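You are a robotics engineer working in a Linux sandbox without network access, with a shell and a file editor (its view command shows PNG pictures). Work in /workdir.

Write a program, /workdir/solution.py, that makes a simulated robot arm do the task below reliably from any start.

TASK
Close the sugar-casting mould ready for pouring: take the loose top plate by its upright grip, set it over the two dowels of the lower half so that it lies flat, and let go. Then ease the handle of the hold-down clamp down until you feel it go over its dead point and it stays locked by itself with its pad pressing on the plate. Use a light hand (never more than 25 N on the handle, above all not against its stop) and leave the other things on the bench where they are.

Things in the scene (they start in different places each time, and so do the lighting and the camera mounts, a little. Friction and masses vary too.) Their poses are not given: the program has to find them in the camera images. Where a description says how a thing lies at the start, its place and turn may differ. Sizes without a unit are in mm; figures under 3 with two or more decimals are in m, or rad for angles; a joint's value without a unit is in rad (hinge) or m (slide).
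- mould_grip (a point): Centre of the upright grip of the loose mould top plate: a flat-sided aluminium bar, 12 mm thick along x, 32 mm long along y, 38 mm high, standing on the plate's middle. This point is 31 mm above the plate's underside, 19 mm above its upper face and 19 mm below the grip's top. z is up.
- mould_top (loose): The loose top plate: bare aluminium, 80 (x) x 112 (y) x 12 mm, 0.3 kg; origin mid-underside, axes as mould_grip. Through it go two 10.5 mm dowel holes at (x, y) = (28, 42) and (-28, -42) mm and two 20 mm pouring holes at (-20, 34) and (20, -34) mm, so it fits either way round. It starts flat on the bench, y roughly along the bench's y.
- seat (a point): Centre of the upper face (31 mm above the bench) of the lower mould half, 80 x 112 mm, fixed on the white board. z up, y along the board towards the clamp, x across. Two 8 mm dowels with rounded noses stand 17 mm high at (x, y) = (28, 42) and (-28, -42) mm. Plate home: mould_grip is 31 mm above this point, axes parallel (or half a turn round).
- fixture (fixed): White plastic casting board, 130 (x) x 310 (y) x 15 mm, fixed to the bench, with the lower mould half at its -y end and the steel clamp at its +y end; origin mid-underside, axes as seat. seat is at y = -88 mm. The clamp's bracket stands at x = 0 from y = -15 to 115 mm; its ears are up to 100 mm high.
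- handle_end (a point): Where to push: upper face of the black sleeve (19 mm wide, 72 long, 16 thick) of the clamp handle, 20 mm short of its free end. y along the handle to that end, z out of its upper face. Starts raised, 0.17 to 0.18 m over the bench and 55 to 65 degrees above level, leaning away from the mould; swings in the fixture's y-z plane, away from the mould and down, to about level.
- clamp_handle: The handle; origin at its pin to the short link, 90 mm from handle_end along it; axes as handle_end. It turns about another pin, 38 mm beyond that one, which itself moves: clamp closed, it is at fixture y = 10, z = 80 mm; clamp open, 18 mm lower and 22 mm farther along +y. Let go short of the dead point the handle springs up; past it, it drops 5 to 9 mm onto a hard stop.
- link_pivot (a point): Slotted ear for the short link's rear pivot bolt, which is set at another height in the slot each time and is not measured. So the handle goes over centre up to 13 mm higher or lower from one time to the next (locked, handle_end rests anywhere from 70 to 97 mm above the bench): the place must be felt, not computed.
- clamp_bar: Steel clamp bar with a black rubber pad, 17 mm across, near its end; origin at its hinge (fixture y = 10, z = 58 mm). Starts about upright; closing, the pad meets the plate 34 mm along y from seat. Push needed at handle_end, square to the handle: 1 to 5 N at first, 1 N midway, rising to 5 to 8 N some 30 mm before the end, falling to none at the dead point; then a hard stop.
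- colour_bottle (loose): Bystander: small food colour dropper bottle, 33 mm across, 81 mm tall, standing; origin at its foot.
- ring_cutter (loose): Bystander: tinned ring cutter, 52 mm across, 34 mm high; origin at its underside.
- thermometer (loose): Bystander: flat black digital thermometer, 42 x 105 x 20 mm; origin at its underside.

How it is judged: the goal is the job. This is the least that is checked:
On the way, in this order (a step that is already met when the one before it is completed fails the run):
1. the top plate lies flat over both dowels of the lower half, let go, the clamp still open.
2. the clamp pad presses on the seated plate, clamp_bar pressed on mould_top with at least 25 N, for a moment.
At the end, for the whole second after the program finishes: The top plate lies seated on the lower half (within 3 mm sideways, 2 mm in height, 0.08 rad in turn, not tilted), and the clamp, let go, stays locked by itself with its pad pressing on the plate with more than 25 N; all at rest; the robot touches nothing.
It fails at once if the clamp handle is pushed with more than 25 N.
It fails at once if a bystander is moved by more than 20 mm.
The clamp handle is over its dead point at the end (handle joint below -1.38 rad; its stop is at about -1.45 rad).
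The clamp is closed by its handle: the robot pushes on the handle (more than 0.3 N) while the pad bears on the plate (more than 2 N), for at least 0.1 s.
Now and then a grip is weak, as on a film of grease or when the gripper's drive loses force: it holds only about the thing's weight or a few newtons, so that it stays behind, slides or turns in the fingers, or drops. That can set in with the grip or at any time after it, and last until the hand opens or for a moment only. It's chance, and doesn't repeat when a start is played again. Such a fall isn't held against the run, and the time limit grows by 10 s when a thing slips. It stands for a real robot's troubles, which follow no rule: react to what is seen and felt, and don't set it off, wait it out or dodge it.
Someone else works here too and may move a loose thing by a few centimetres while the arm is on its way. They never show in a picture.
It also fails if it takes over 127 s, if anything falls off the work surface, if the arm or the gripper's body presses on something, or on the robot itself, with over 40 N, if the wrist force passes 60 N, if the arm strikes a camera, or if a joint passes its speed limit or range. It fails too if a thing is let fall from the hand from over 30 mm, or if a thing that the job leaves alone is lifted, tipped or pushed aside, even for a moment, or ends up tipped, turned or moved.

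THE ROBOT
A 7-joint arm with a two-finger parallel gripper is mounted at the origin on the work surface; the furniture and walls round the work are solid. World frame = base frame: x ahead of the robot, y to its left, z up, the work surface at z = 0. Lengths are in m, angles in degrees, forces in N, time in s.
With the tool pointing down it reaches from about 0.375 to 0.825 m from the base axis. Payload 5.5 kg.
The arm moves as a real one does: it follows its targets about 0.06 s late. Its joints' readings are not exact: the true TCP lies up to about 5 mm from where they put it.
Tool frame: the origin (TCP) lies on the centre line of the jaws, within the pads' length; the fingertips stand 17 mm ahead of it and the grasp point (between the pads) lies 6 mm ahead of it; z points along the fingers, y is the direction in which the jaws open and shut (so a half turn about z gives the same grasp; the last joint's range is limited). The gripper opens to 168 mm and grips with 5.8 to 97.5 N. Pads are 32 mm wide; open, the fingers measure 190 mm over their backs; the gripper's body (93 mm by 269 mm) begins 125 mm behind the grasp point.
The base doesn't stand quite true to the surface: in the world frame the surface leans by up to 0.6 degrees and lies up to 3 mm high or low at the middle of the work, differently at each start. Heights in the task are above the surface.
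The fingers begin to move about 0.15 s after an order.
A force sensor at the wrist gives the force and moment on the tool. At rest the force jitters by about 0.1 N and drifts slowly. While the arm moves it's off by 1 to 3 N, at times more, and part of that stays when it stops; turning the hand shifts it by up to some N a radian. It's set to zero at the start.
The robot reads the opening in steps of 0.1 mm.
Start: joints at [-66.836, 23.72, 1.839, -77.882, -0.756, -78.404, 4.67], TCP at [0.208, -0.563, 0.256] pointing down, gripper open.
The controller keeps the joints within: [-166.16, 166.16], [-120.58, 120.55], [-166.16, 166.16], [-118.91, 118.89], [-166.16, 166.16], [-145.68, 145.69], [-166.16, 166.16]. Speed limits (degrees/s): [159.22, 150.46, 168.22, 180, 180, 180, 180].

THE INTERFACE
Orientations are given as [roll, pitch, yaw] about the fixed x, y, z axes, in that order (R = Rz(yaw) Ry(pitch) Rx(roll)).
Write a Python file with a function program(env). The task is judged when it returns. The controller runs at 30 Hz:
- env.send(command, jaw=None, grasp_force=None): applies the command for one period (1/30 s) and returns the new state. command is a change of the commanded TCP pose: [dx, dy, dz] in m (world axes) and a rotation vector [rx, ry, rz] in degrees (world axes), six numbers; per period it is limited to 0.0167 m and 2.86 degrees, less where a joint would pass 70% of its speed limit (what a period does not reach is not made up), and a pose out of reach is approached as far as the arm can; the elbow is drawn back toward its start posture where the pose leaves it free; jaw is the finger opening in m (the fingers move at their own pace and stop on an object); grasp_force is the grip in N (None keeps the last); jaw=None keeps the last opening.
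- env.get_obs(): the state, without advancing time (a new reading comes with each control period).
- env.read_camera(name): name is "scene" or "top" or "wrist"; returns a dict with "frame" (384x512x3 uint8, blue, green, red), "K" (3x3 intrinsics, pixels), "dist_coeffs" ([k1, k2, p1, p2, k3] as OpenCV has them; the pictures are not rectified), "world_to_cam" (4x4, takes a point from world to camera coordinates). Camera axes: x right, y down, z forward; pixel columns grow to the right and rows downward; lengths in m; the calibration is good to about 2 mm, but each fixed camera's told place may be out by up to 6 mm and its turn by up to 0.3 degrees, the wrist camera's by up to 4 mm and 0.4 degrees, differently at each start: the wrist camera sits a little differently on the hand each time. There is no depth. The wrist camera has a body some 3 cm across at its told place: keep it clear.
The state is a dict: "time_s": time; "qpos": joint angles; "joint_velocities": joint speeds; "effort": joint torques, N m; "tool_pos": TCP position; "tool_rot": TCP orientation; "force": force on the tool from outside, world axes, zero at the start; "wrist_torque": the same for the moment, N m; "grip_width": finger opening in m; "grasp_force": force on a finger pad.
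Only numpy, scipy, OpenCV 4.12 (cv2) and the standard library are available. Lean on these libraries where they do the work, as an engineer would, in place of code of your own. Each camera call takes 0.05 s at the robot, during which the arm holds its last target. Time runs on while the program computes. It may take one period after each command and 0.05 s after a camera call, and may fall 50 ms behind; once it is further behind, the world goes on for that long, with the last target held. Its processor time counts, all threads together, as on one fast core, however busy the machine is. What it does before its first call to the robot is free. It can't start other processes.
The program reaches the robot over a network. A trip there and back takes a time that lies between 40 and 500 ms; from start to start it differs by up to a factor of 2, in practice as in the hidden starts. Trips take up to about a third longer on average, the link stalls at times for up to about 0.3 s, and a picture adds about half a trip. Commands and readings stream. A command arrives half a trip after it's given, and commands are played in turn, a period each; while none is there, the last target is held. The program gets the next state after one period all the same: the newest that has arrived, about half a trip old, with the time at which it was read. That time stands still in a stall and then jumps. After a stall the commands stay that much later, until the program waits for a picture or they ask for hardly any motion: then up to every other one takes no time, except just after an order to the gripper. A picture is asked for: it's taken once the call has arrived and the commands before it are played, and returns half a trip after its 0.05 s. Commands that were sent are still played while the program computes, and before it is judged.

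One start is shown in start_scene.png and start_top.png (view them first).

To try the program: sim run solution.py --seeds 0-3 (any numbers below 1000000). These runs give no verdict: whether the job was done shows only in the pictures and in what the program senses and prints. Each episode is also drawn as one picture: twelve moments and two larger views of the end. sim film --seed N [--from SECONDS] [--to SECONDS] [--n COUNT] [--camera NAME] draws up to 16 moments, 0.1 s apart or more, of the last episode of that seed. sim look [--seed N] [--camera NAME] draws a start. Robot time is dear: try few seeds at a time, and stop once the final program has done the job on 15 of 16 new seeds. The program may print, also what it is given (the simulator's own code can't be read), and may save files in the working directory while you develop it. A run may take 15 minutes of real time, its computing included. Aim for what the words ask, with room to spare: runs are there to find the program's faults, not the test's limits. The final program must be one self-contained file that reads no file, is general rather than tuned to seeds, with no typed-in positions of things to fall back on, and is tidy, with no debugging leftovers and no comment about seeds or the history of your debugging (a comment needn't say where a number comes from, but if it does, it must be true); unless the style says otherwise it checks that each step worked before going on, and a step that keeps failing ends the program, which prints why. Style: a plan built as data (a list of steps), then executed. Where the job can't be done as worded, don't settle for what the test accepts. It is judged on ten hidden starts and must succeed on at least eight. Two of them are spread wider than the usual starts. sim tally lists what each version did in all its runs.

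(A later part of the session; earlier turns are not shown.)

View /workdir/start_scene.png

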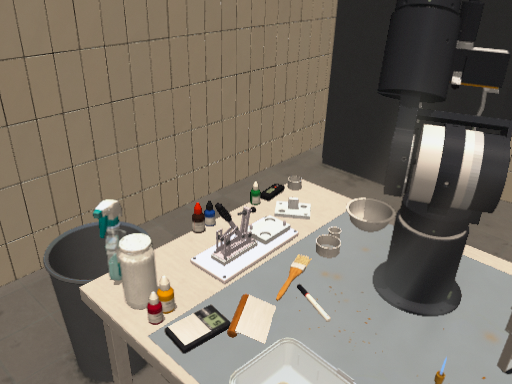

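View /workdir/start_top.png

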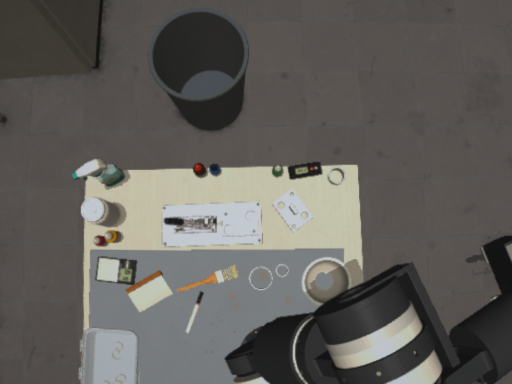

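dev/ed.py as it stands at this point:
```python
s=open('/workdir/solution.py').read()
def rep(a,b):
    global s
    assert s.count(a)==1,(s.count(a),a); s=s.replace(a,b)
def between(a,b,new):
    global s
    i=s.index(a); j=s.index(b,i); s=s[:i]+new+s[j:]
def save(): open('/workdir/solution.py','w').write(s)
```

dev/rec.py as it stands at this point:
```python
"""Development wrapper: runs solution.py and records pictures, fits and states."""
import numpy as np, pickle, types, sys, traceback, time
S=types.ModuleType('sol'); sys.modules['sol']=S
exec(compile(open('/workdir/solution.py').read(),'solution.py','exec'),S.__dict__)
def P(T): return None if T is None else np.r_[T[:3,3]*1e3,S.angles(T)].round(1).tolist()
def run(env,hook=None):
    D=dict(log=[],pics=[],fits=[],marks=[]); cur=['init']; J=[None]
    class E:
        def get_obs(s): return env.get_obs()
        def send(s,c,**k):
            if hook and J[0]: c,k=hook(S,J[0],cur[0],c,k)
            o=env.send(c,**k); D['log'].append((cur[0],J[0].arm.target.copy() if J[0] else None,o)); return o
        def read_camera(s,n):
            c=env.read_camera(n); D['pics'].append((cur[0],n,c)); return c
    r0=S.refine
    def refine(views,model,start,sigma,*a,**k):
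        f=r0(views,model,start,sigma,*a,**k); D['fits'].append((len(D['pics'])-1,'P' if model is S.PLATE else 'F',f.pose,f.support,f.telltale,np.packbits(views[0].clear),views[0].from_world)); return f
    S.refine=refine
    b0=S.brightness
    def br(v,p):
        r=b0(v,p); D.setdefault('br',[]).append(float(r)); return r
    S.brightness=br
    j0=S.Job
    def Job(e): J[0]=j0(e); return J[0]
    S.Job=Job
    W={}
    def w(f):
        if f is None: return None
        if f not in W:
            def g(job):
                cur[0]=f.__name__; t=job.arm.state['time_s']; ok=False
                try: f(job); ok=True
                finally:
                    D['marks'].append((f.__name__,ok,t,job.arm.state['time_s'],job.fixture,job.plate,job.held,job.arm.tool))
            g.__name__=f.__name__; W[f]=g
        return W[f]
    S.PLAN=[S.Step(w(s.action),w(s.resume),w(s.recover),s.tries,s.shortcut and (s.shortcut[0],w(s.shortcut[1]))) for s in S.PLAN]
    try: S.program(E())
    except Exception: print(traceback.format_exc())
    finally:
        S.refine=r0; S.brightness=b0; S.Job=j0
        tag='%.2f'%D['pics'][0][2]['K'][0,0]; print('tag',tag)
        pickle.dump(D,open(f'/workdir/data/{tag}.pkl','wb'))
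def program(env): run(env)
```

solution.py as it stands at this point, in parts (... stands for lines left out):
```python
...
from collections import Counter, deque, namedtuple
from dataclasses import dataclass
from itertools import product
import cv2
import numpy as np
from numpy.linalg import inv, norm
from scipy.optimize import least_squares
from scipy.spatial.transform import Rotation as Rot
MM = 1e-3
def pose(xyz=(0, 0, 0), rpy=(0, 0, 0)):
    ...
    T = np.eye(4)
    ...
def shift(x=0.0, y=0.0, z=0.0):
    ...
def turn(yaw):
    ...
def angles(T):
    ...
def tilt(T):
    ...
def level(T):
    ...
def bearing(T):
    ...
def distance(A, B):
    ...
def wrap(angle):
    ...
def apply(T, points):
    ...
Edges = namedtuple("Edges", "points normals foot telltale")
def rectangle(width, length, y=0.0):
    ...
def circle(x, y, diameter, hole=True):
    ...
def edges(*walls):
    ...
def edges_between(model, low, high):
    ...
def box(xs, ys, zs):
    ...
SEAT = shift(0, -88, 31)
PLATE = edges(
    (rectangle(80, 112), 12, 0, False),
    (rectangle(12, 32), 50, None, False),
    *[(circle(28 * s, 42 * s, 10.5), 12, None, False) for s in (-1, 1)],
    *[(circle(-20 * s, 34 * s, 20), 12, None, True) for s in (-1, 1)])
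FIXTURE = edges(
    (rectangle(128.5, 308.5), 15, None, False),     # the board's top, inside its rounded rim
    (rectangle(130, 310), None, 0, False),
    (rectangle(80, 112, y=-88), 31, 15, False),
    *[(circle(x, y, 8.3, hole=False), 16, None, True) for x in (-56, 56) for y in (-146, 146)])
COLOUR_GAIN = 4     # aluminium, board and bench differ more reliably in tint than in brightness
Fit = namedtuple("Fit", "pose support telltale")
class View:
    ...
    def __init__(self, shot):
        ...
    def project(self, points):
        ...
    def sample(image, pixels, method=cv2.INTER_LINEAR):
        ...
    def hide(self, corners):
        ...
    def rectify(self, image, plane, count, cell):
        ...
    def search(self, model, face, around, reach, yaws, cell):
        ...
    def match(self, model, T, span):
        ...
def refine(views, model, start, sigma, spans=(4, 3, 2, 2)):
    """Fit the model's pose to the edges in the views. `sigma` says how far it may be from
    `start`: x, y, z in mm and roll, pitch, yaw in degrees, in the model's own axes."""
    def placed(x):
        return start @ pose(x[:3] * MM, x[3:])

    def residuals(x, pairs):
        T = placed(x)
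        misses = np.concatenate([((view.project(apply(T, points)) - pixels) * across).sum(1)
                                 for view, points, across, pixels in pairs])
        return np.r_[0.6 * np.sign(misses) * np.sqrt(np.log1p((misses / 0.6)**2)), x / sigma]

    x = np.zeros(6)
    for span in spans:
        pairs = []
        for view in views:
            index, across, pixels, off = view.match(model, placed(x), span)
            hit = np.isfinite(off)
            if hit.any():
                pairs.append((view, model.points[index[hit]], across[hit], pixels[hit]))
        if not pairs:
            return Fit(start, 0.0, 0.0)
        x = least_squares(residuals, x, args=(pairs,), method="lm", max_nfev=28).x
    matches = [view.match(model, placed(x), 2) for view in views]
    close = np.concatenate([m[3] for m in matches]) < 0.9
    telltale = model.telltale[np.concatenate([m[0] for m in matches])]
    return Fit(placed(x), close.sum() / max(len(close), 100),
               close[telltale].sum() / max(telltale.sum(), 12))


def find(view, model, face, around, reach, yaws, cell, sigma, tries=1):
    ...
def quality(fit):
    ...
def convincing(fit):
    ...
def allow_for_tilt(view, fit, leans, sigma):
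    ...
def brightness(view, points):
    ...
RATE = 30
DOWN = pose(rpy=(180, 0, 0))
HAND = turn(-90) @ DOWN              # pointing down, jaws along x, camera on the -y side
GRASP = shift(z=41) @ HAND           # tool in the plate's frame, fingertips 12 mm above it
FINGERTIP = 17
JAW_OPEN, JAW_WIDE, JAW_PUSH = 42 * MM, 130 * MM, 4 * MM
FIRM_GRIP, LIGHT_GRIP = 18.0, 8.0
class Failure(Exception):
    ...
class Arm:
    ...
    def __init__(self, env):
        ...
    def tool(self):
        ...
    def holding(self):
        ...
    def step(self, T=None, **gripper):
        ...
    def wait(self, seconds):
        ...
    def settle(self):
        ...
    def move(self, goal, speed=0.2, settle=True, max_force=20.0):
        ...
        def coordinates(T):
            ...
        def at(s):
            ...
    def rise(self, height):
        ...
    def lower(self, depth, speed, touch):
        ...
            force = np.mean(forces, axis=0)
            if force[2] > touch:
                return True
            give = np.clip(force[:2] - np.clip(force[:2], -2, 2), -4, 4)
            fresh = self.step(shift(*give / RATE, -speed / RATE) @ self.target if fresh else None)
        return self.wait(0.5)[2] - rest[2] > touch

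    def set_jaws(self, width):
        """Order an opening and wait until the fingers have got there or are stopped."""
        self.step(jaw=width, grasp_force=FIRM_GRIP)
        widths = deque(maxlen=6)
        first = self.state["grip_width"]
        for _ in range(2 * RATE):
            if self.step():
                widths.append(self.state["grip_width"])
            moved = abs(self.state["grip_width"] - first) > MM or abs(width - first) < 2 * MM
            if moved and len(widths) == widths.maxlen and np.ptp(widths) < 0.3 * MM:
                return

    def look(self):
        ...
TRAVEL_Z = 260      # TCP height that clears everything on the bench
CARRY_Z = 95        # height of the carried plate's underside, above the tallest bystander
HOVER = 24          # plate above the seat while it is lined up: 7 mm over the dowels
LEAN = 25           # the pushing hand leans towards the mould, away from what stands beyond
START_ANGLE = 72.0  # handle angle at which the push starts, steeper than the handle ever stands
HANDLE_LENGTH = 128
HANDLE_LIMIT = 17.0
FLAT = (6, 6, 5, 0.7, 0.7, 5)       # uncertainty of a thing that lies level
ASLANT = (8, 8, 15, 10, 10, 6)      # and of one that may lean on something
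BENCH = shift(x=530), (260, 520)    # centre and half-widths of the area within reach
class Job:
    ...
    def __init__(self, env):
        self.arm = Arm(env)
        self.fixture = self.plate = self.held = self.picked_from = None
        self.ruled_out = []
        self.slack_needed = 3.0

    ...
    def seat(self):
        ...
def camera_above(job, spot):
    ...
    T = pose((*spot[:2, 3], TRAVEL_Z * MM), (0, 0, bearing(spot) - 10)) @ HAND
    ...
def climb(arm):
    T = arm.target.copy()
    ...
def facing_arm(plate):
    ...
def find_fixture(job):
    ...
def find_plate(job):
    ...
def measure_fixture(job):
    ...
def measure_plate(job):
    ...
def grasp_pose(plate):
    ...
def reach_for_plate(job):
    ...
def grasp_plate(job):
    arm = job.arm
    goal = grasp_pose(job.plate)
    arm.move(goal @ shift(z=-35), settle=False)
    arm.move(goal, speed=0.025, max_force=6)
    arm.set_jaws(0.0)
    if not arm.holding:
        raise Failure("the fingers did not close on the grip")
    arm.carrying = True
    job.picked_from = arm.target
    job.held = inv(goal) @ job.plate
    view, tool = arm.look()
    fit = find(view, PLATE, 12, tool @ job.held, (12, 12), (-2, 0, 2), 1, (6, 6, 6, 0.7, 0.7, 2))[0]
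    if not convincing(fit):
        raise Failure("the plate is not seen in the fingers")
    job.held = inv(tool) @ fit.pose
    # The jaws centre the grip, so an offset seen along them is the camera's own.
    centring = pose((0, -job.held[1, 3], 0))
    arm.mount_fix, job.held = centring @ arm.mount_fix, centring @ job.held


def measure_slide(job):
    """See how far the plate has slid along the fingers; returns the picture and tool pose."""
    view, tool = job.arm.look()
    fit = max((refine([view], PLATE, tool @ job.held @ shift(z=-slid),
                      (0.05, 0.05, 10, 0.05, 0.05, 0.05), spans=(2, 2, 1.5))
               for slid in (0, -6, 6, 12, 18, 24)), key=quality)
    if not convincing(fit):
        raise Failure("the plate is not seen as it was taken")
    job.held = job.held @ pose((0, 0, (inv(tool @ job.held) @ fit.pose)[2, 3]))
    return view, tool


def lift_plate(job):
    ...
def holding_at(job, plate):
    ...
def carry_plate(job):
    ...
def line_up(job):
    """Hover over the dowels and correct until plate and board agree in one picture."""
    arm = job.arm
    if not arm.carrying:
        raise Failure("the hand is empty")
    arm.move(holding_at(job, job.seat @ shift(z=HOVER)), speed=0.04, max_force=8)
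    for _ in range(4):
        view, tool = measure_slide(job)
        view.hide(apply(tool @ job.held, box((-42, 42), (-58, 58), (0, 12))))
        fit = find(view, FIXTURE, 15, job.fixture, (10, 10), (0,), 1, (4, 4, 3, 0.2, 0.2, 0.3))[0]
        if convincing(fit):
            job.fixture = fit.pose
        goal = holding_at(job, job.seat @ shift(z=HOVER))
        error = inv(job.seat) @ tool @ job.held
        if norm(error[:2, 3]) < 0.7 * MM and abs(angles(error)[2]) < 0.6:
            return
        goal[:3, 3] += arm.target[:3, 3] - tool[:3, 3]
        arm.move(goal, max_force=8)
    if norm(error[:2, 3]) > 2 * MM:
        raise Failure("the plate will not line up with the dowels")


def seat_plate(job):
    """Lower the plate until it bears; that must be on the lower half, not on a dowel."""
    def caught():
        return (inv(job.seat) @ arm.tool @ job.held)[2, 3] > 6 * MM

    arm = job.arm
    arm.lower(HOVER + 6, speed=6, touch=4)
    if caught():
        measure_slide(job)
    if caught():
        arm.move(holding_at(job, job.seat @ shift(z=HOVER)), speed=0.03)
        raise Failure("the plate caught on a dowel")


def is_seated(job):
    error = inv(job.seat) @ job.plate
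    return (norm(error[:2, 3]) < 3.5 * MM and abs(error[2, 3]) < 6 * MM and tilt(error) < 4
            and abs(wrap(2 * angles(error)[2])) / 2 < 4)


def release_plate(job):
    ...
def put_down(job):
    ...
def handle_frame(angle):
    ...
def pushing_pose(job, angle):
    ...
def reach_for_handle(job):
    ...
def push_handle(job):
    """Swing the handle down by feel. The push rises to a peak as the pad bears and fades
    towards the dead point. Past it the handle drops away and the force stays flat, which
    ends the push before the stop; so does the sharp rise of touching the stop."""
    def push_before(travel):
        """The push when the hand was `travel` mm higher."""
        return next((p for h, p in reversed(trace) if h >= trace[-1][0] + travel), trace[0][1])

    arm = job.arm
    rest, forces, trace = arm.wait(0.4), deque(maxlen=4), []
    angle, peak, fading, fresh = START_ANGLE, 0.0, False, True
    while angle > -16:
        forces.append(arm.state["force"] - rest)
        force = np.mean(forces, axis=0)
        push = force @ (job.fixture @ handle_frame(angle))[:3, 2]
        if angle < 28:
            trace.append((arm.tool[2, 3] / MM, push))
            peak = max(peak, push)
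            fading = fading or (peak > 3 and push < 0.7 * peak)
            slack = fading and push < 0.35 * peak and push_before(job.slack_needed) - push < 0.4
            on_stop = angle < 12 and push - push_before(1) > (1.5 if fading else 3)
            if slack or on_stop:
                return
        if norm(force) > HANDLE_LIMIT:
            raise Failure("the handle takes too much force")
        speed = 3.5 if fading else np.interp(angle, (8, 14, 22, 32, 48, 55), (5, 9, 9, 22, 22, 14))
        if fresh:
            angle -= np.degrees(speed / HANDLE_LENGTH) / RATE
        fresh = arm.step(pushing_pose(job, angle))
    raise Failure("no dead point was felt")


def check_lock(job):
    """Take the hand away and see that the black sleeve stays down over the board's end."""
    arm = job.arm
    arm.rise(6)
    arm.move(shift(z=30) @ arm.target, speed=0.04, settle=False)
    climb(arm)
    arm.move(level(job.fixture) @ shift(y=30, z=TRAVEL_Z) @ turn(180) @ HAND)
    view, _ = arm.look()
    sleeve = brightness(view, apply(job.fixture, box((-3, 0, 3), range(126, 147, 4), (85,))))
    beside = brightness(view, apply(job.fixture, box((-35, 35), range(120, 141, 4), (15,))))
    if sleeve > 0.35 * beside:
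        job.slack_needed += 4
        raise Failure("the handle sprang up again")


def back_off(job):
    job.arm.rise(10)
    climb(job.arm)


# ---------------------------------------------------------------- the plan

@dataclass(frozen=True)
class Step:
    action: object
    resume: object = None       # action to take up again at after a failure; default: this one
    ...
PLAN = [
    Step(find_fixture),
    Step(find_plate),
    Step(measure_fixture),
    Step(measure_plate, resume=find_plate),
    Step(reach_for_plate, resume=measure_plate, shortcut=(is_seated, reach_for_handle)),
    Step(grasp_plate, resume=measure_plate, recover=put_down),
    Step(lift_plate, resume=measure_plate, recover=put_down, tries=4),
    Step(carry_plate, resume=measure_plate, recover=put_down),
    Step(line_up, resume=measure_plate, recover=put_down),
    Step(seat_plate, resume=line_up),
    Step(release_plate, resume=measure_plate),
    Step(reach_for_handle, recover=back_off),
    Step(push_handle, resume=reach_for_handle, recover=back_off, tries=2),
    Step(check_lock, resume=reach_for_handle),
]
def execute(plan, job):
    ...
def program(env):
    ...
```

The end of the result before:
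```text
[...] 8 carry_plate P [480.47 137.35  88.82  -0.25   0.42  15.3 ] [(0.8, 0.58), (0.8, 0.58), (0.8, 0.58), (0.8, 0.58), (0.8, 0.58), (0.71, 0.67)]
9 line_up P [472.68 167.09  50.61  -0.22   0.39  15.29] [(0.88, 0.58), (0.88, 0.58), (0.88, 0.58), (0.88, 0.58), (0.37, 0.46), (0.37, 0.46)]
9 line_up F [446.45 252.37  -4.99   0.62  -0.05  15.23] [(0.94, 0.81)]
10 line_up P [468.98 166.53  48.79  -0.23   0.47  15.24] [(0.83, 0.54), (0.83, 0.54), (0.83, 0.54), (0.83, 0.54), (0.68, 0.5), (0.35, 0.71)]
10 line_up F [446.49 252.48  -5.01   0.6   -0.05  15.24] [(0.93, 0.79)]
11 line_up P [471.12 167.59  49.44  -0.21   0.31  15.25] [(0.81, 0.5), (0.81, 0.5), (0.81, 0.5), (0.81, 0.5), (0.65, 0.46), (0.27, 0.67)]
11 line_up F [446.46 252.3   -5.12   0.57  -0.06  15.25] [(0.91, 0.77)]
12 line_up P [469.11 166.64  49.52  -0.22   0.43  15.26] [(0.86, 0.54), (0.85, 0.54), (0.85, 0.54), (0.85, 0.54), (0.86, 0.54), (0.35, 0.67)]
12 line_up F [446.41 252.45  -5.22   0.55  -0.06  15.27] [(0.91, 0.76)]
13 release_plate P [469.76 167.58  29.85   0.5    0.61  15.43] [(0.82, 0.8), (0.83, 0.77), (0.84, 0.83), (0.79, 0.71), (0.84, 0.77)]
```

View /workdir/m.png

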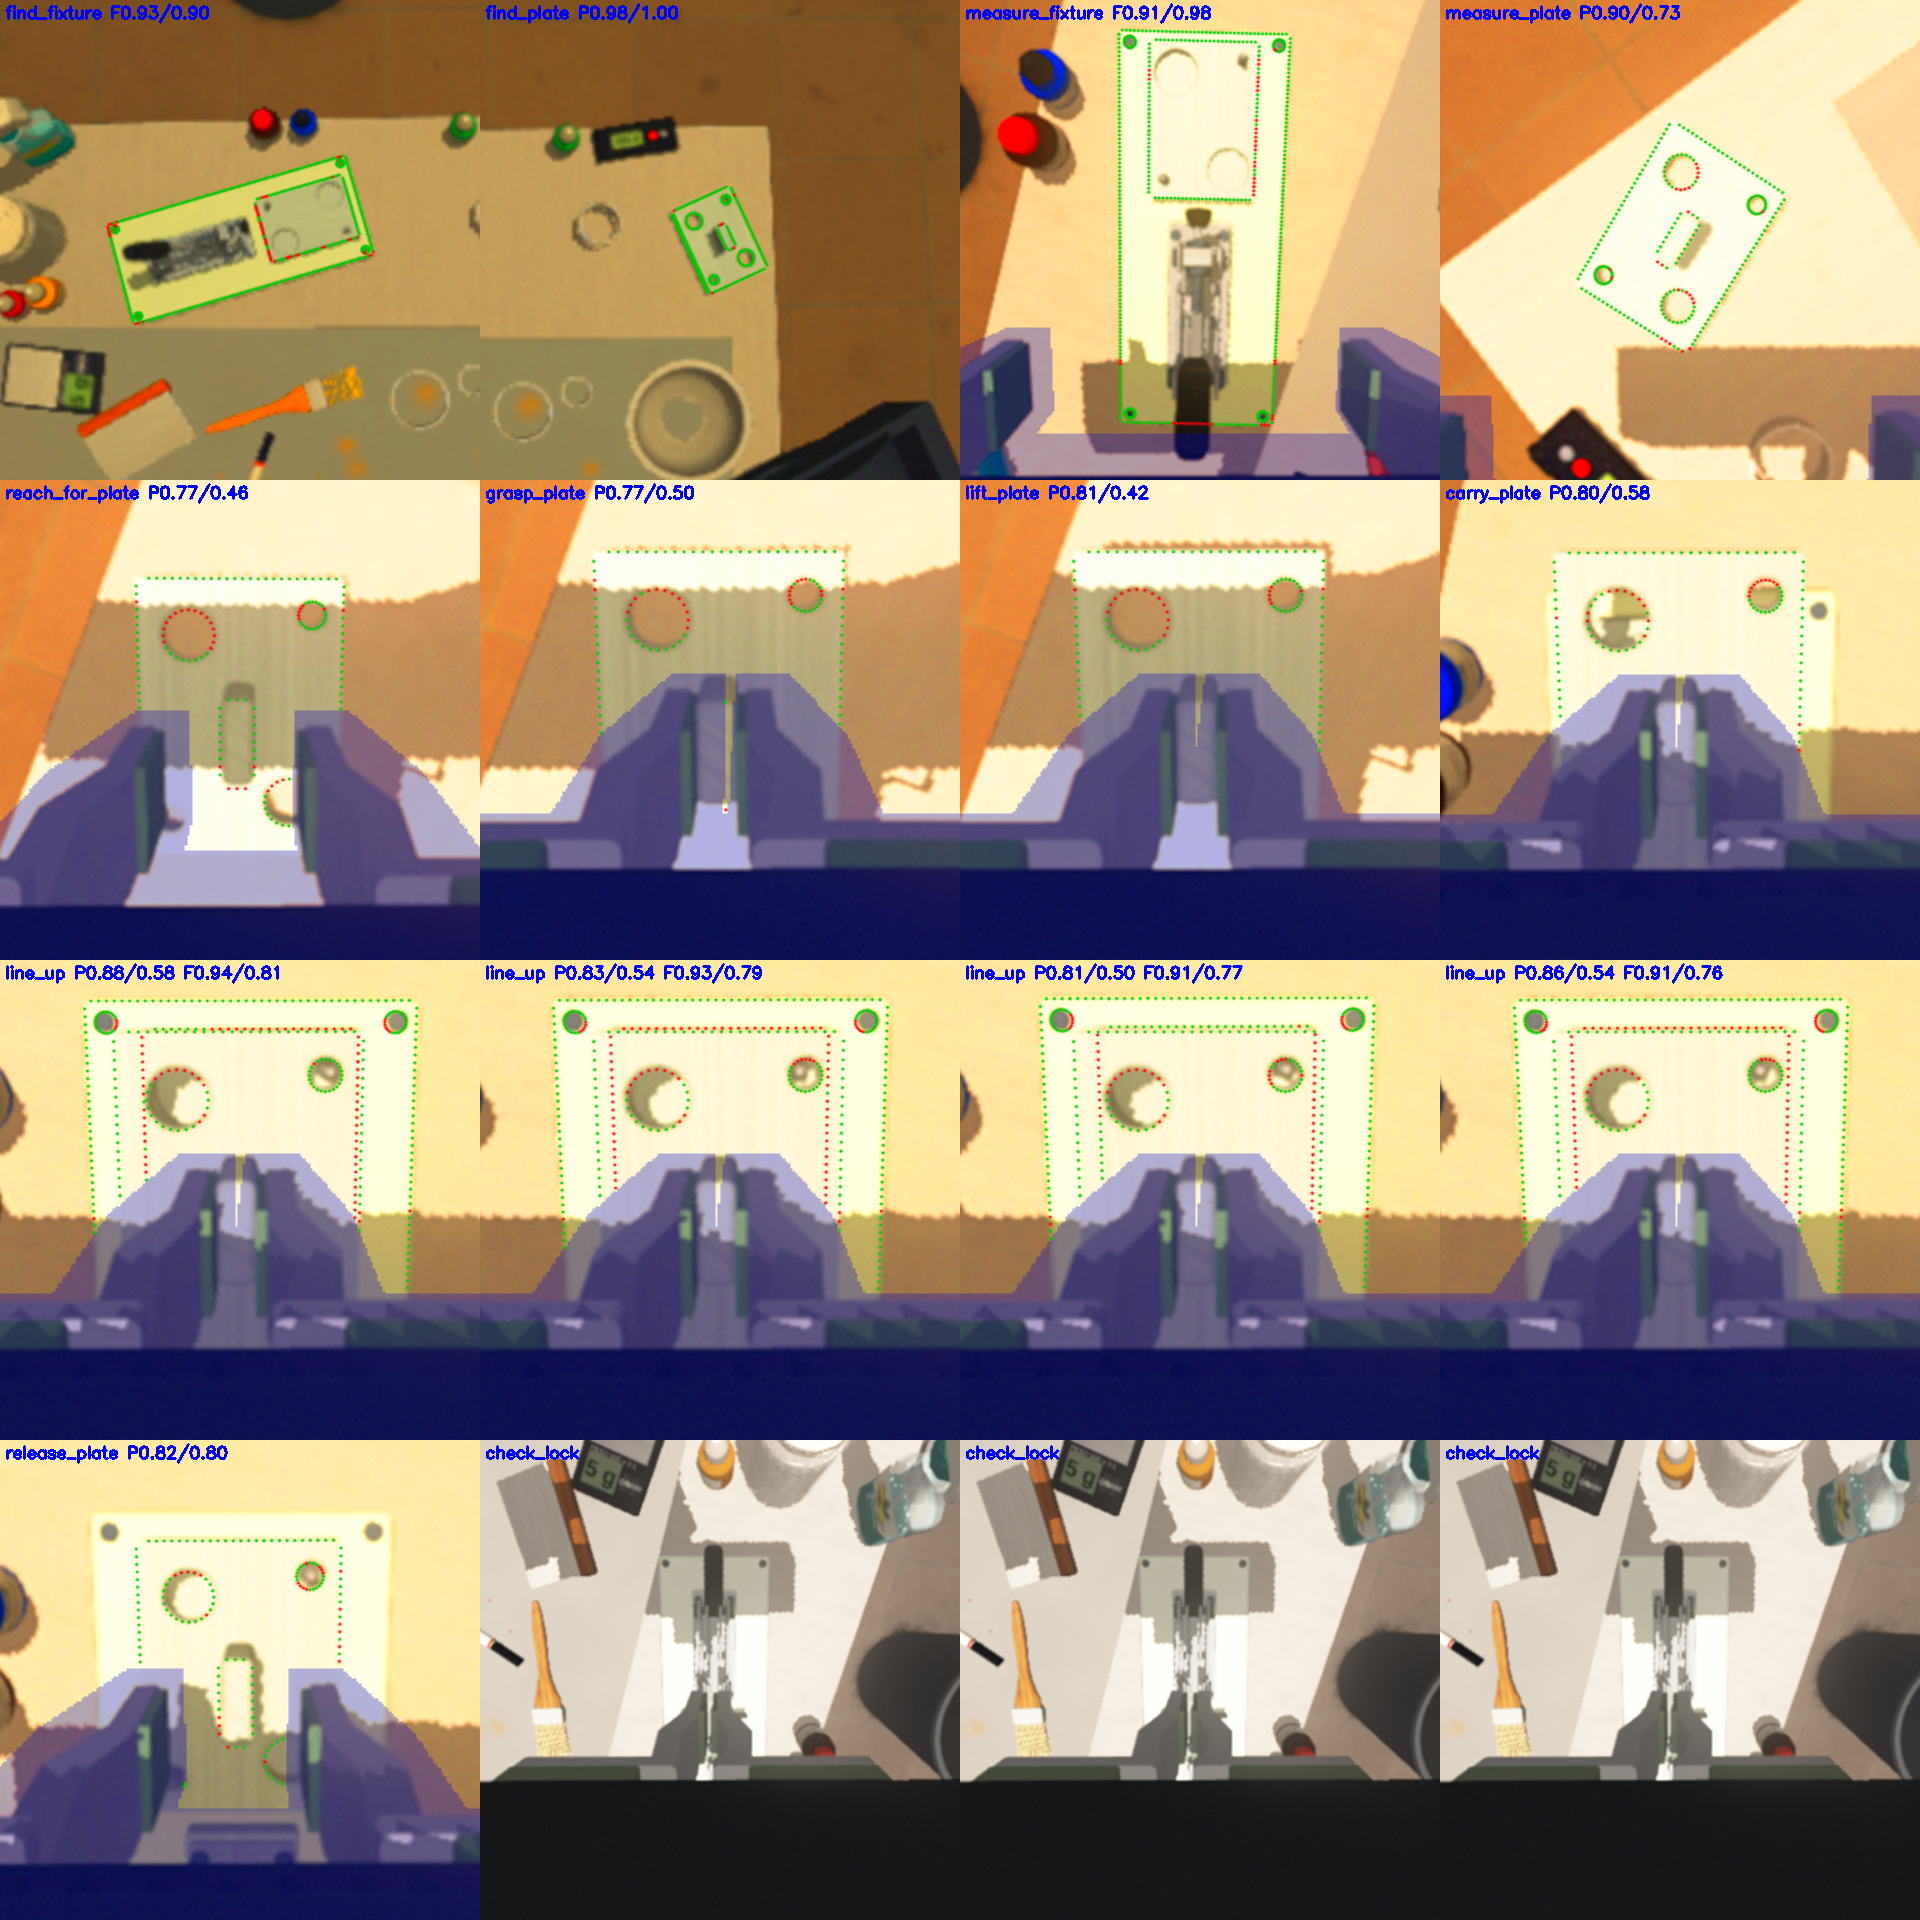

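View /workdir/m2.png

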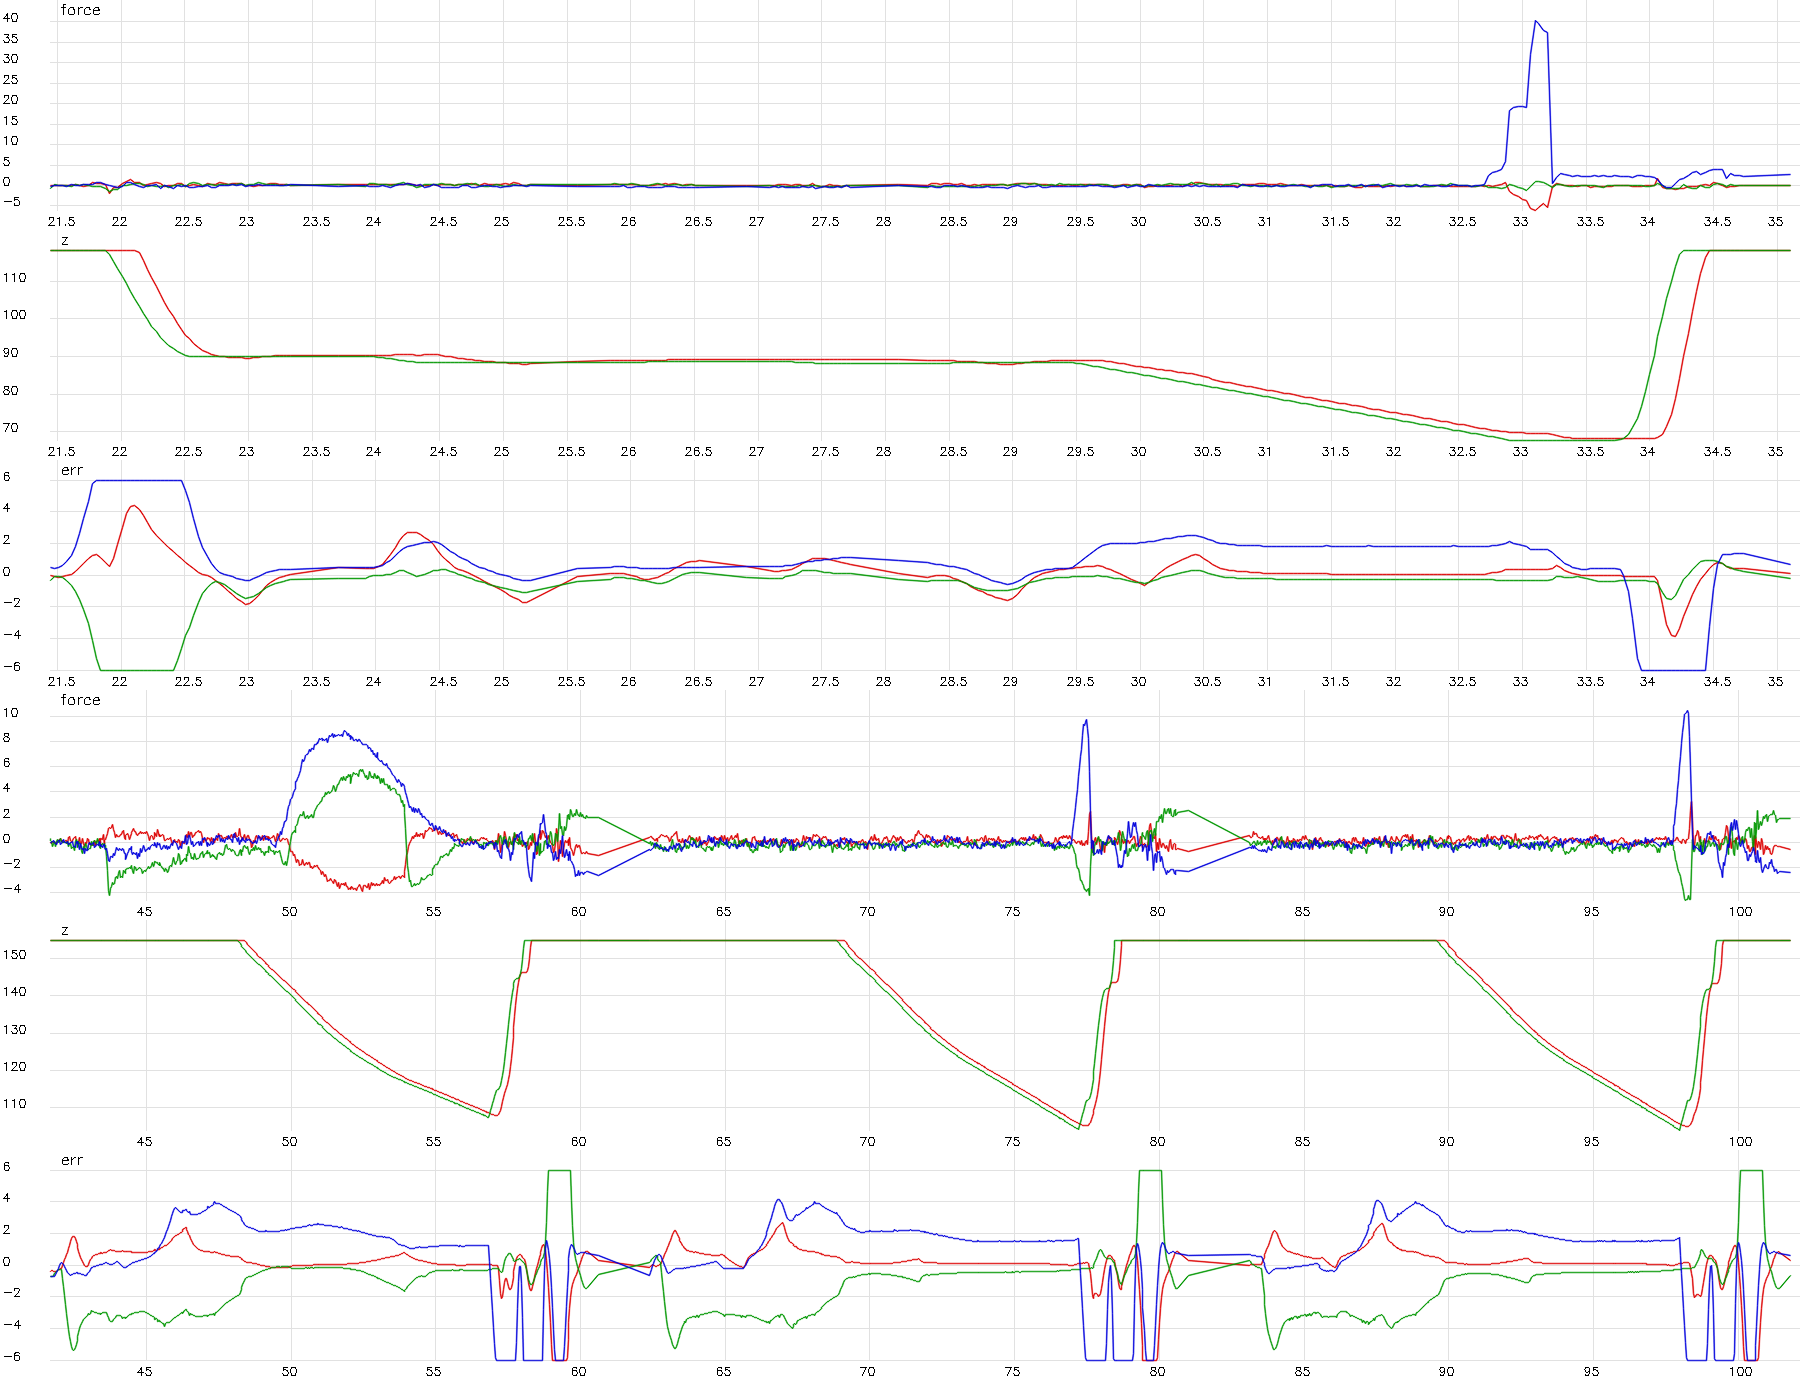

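```bash
cd /workdir; python3 - <<'E'
import sys; sys.path.insert(0,'dev')
from ed import *
rep("return np.r_[0.6 * np.sign(misses) * np.sqrt(np.log1p((misses / 0.6)**2)), x / sigma]","return np.r_[np.sign(misses) * np.sqrt(np.log1p(misses**2)), x / sigma]     # Cauchy loss")
rep("for m in matches]) < 0.9","for m in matches]) < 1.1")
rep('''    def set_jaws(self, width):
        """Order an opening and wait until the fingers have got there or are stopped."""
        self.step(jaw=width, grasp_force=FIRM_GRIP)''','''    def set_jaws(self, width, force=None):
        """Order an opening and wait until the fingers have got there or are stopped."""
        self.step(jaw=width, grasp_force=force)''')
rep("arm.set_jaws(0.0)","arm.set_jaws(0.0, FIRM_GRIP)")
rep("for slid in (0, -6, 6, 12, 18, 24)), key=quality)","for slid in (0, -6, 6, 12, 18, 24)), key=lambda fit: fit.support)")
between("    arm.move(holding_at(job, job.seat @ shift(z=HOVER)), speed=0.04","def seat_plate",'''    goal = holding_at(job, job.seat @ shift(z=HOVER))
    for _ in range(4):
        arm.move(goal, speed=0.04, max_force=8)
        view, tool = measure_slide(job)
        view.hide(apply(tool @ job.held, box((-42, 42), (-58, 58), (0, 12))))
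        fit = find(view, FIXTURE, 15, job.fixture, (10, 10), (0,), 1, (4, 4, 4, 0.2, 0.2, 0.3))[0]
        if not convincing(fit):
            raise Failure("the board is not seen round the plate")
        job.fixture = fit.pose
        goal = holding_at(job, job.seat @ shift(z=HOVER))
        error = inv(arm.target) @ goal
        if norm(error[:2, 3]) < 0.8 * MM and abs(error[2, 3]) < 3 * MM:
            arm.move(goal, settle=False, max_force=8)
            return
    raise Failure("the plate will not line up with the dowels")


''')
rep("job.held)[2, 3] > 6 * MM","job.held)[2, 3] > 8 * MM")
rep("abs(error[2, 3]) < 6 * MM","abs(error[2, 3]) < 8 * MM")
rep('''    rest, forces, trace = arm.wait(0.4), deque(maxlen=4), []
''','''    job.idle_force, forces, trace = arm.wait(0.4), deque(maxlen=4), []
''')
rep('''arm.state["force"] - rest)
        force = np.mean(forces, axis=0)
        push''','''arm.state["force"] - job.idle_force)
        force = np.mean(forces, axis=0)
        push''')
rep("self.held = self.picked_from = None","self.held = self.picked_from = self.idle_force = None")
between("def check_lock","def back_off",'''def check_lock(job):
    """Take the hand away: the handle must not follow it, and its black sleeve must be seen
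    lying over the end of the white board."""
    arm = job.arm
    arm.rise(4)
    arm.move(shift(z=14) @ arm.target, speed=0.02)
    follows = (arm.wait(0.3) - job.idle_force)[2] > 2.5
    if follows:
        for angle in np.arange(10, START_ANGLE, 0.7):
            arm.step(pushing_pose(job, angle))
    climb(arm)
    arm.move(level(job.fixture) @ shift(y=30, z=TRAVEL_Z) @ turn(180) @ HAND)
    view, _ = arm.look()
    sleeve = brightness(view, apply(job.fixture, box((-3, 0, 3), range(126, 147, 4), (85,))))
    beside = brightness(view, apply(job.fixture, box((-35, 35), range(120, 141, 4), (15,))))
    if follows or sleeve > 0.55 * beside:
        job.slack_needed += 4
        raise Failure("the handle sprang up again")


''')
rep('''    if follows:
        for angle in np.arange(10, START_ANGLE, 0.7):
            arm.step(pushing_pose(job, angle))
''','')
save()
E
sed -i "s/tag='%.2f'%D\['pics'\]\[0\]\[2\]\['K'\]\[0,0\]/tag='%05d'%(abs(D['pics'][1][2]['world_to_cam'][:3].sum())*1e6%1e5)/" dev/rec.py
sim run dev/rec.py --seeds 24 | tee out.txt; sim run dev/rec.py --seeds 20 | tee -a out.txt;  sim run dev/rec.py --seeds 29 | tee -a out.txt; python3 dev/summ.py $(grep -oP 'tag \K.*' out.txt)
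```

View /workdir/m.png

View /workdir/m2.png

```text
seed 24: ran (72.45 s, 2.83 s of it while the program computed)
  peaks (forces smoothed over 0.04 s; joint_speed as a share of its limit): {'wrist_N': 16.95, 'joint_speed': 0.62}; upsets: ['mould_top was moved 35 mm at 4.2 s']
  printed:
    lift_plate failed: the plate slides in the fingers
    The plate is seated and the clamp is locked.
    tag 33620
seed 24 drawn, picture: /workdir/pics/film_9_24.png
1 run
seed 20: ran (64.07 s, 1.79 s of it while the program computed)
  peaks (forces smoothed over 0.04 s; joint_speed as a share of its limit): {'wrist_N': 16.84, 'joint_speed': 0.61}; upsets: ['mould_top was moved 26 mm at 4.4 s']
  printed:
    The plate is seated and the clamp is locked.
    tag 40727
seed 20 drawn, picture: /workdir/pics/film_10_20.png
1 run
seed 29: ran (65.08 s, 1.85 s of it while the program computed)
  peaks (forces smoothed over 0.04 s; joint_speed as a share of its limit): {'wrist_N': 17.33, 'joint_speed': 0.62}
  printed:
    The plate is seated and the clamp is locked.
    tag 14565
seed 29 drawn, picture: /workdir/pics/film_11_29.png
1 run
33620 ffF0.90/0.91 fpP0.74/0.69 mfF0.84/0.98 mpP0.95/0.90 rfpP0.86/0.69 gpP0.76/0.46 lpP0.76/0.50 mpP0.95/1.00 rfpP0.90/0.69 gpP0.81/0.46 lpP0.81/0.50 cpP0.89/0.92 luP0.89/0.92 luF0.94/1.00 luP0.88/0.92 luF0.94/1.00 rpP0.83/0.71
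   gap [-0.1  -0.66  3.56 -1.08  0.18 -0.  ] held [ 0.    0.29 -0.33 -0.13 -0.21  0.17] seen [ 0.61  0.51  1.21 -0.05 -0.21 -0.03]
   br [ 94. 174.  35. 247.] q [ -67.   -6.  -12. -114.   -8.  -78. -101.] [ 26.  24.  26. -78.  32. -42. 122.]
   handle max 9.4 zmin 113.4 past 0.8N 5.5
40727 ffF0.91/0.89 fpP0.89/0.88 mfF0.97/0.97 mpP0.96/0.98 rfpP0.95/1.00 gpP0.91/0.62 lpP0.87/0.62 cpP0.89/0.88 luP0.80/0.92 luF0.99/0.96 luP0.87/0.67 luF0.98/1.00 rpP0.95/0.97
   gap [ 0.26 -0.24  2.02 -0.32 -0.16 -0.  ] held [-0.01 -0.03 -1.36 -0.54  0.29 -0.08] seen [ 1.11 -0.86  2.24 -0.    0.58 -0.34]
   br [ 76.  97.  66. 253.] q [ -67.   -9.  -10. -115.   -9.  -78.  -90.] [ 35.  24.  30. -78.  30. -44. 117.]
   handle max 8.6 zmin 109.9 past 0.8N 4.7
14565 ffF0.97/0.93 fpP0.89/1.00 mfF0.90/0.97 mpP0.99/1.00 rfpP0.90/0.81 gpP0.87/0.58 lpP0.91/0.58 cpP0.88/0.88 luP0.87/0.83 luF1.00/1.00 luP0.92/0.88 luF0.99/1.00 rpP0.89/0.89
   gap [ 0.24 -0.22  7.77 -0.1   0.05  0.  ] held [ 0.    0.17 -1.36 -0.04 -0.05  0.48] seen [ 0.29  0.51  1.25 -0.15 -0.1   0.01]
   br [116. 196.  17. 179.] q [ -67.   -7.  -18. -116.   -9.  -78.  -95.] [ 30.  24.  26. -78.  34. -43. 155.]
   handle max 6.8 zmin 93.7 past 0.8N 5.8
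```

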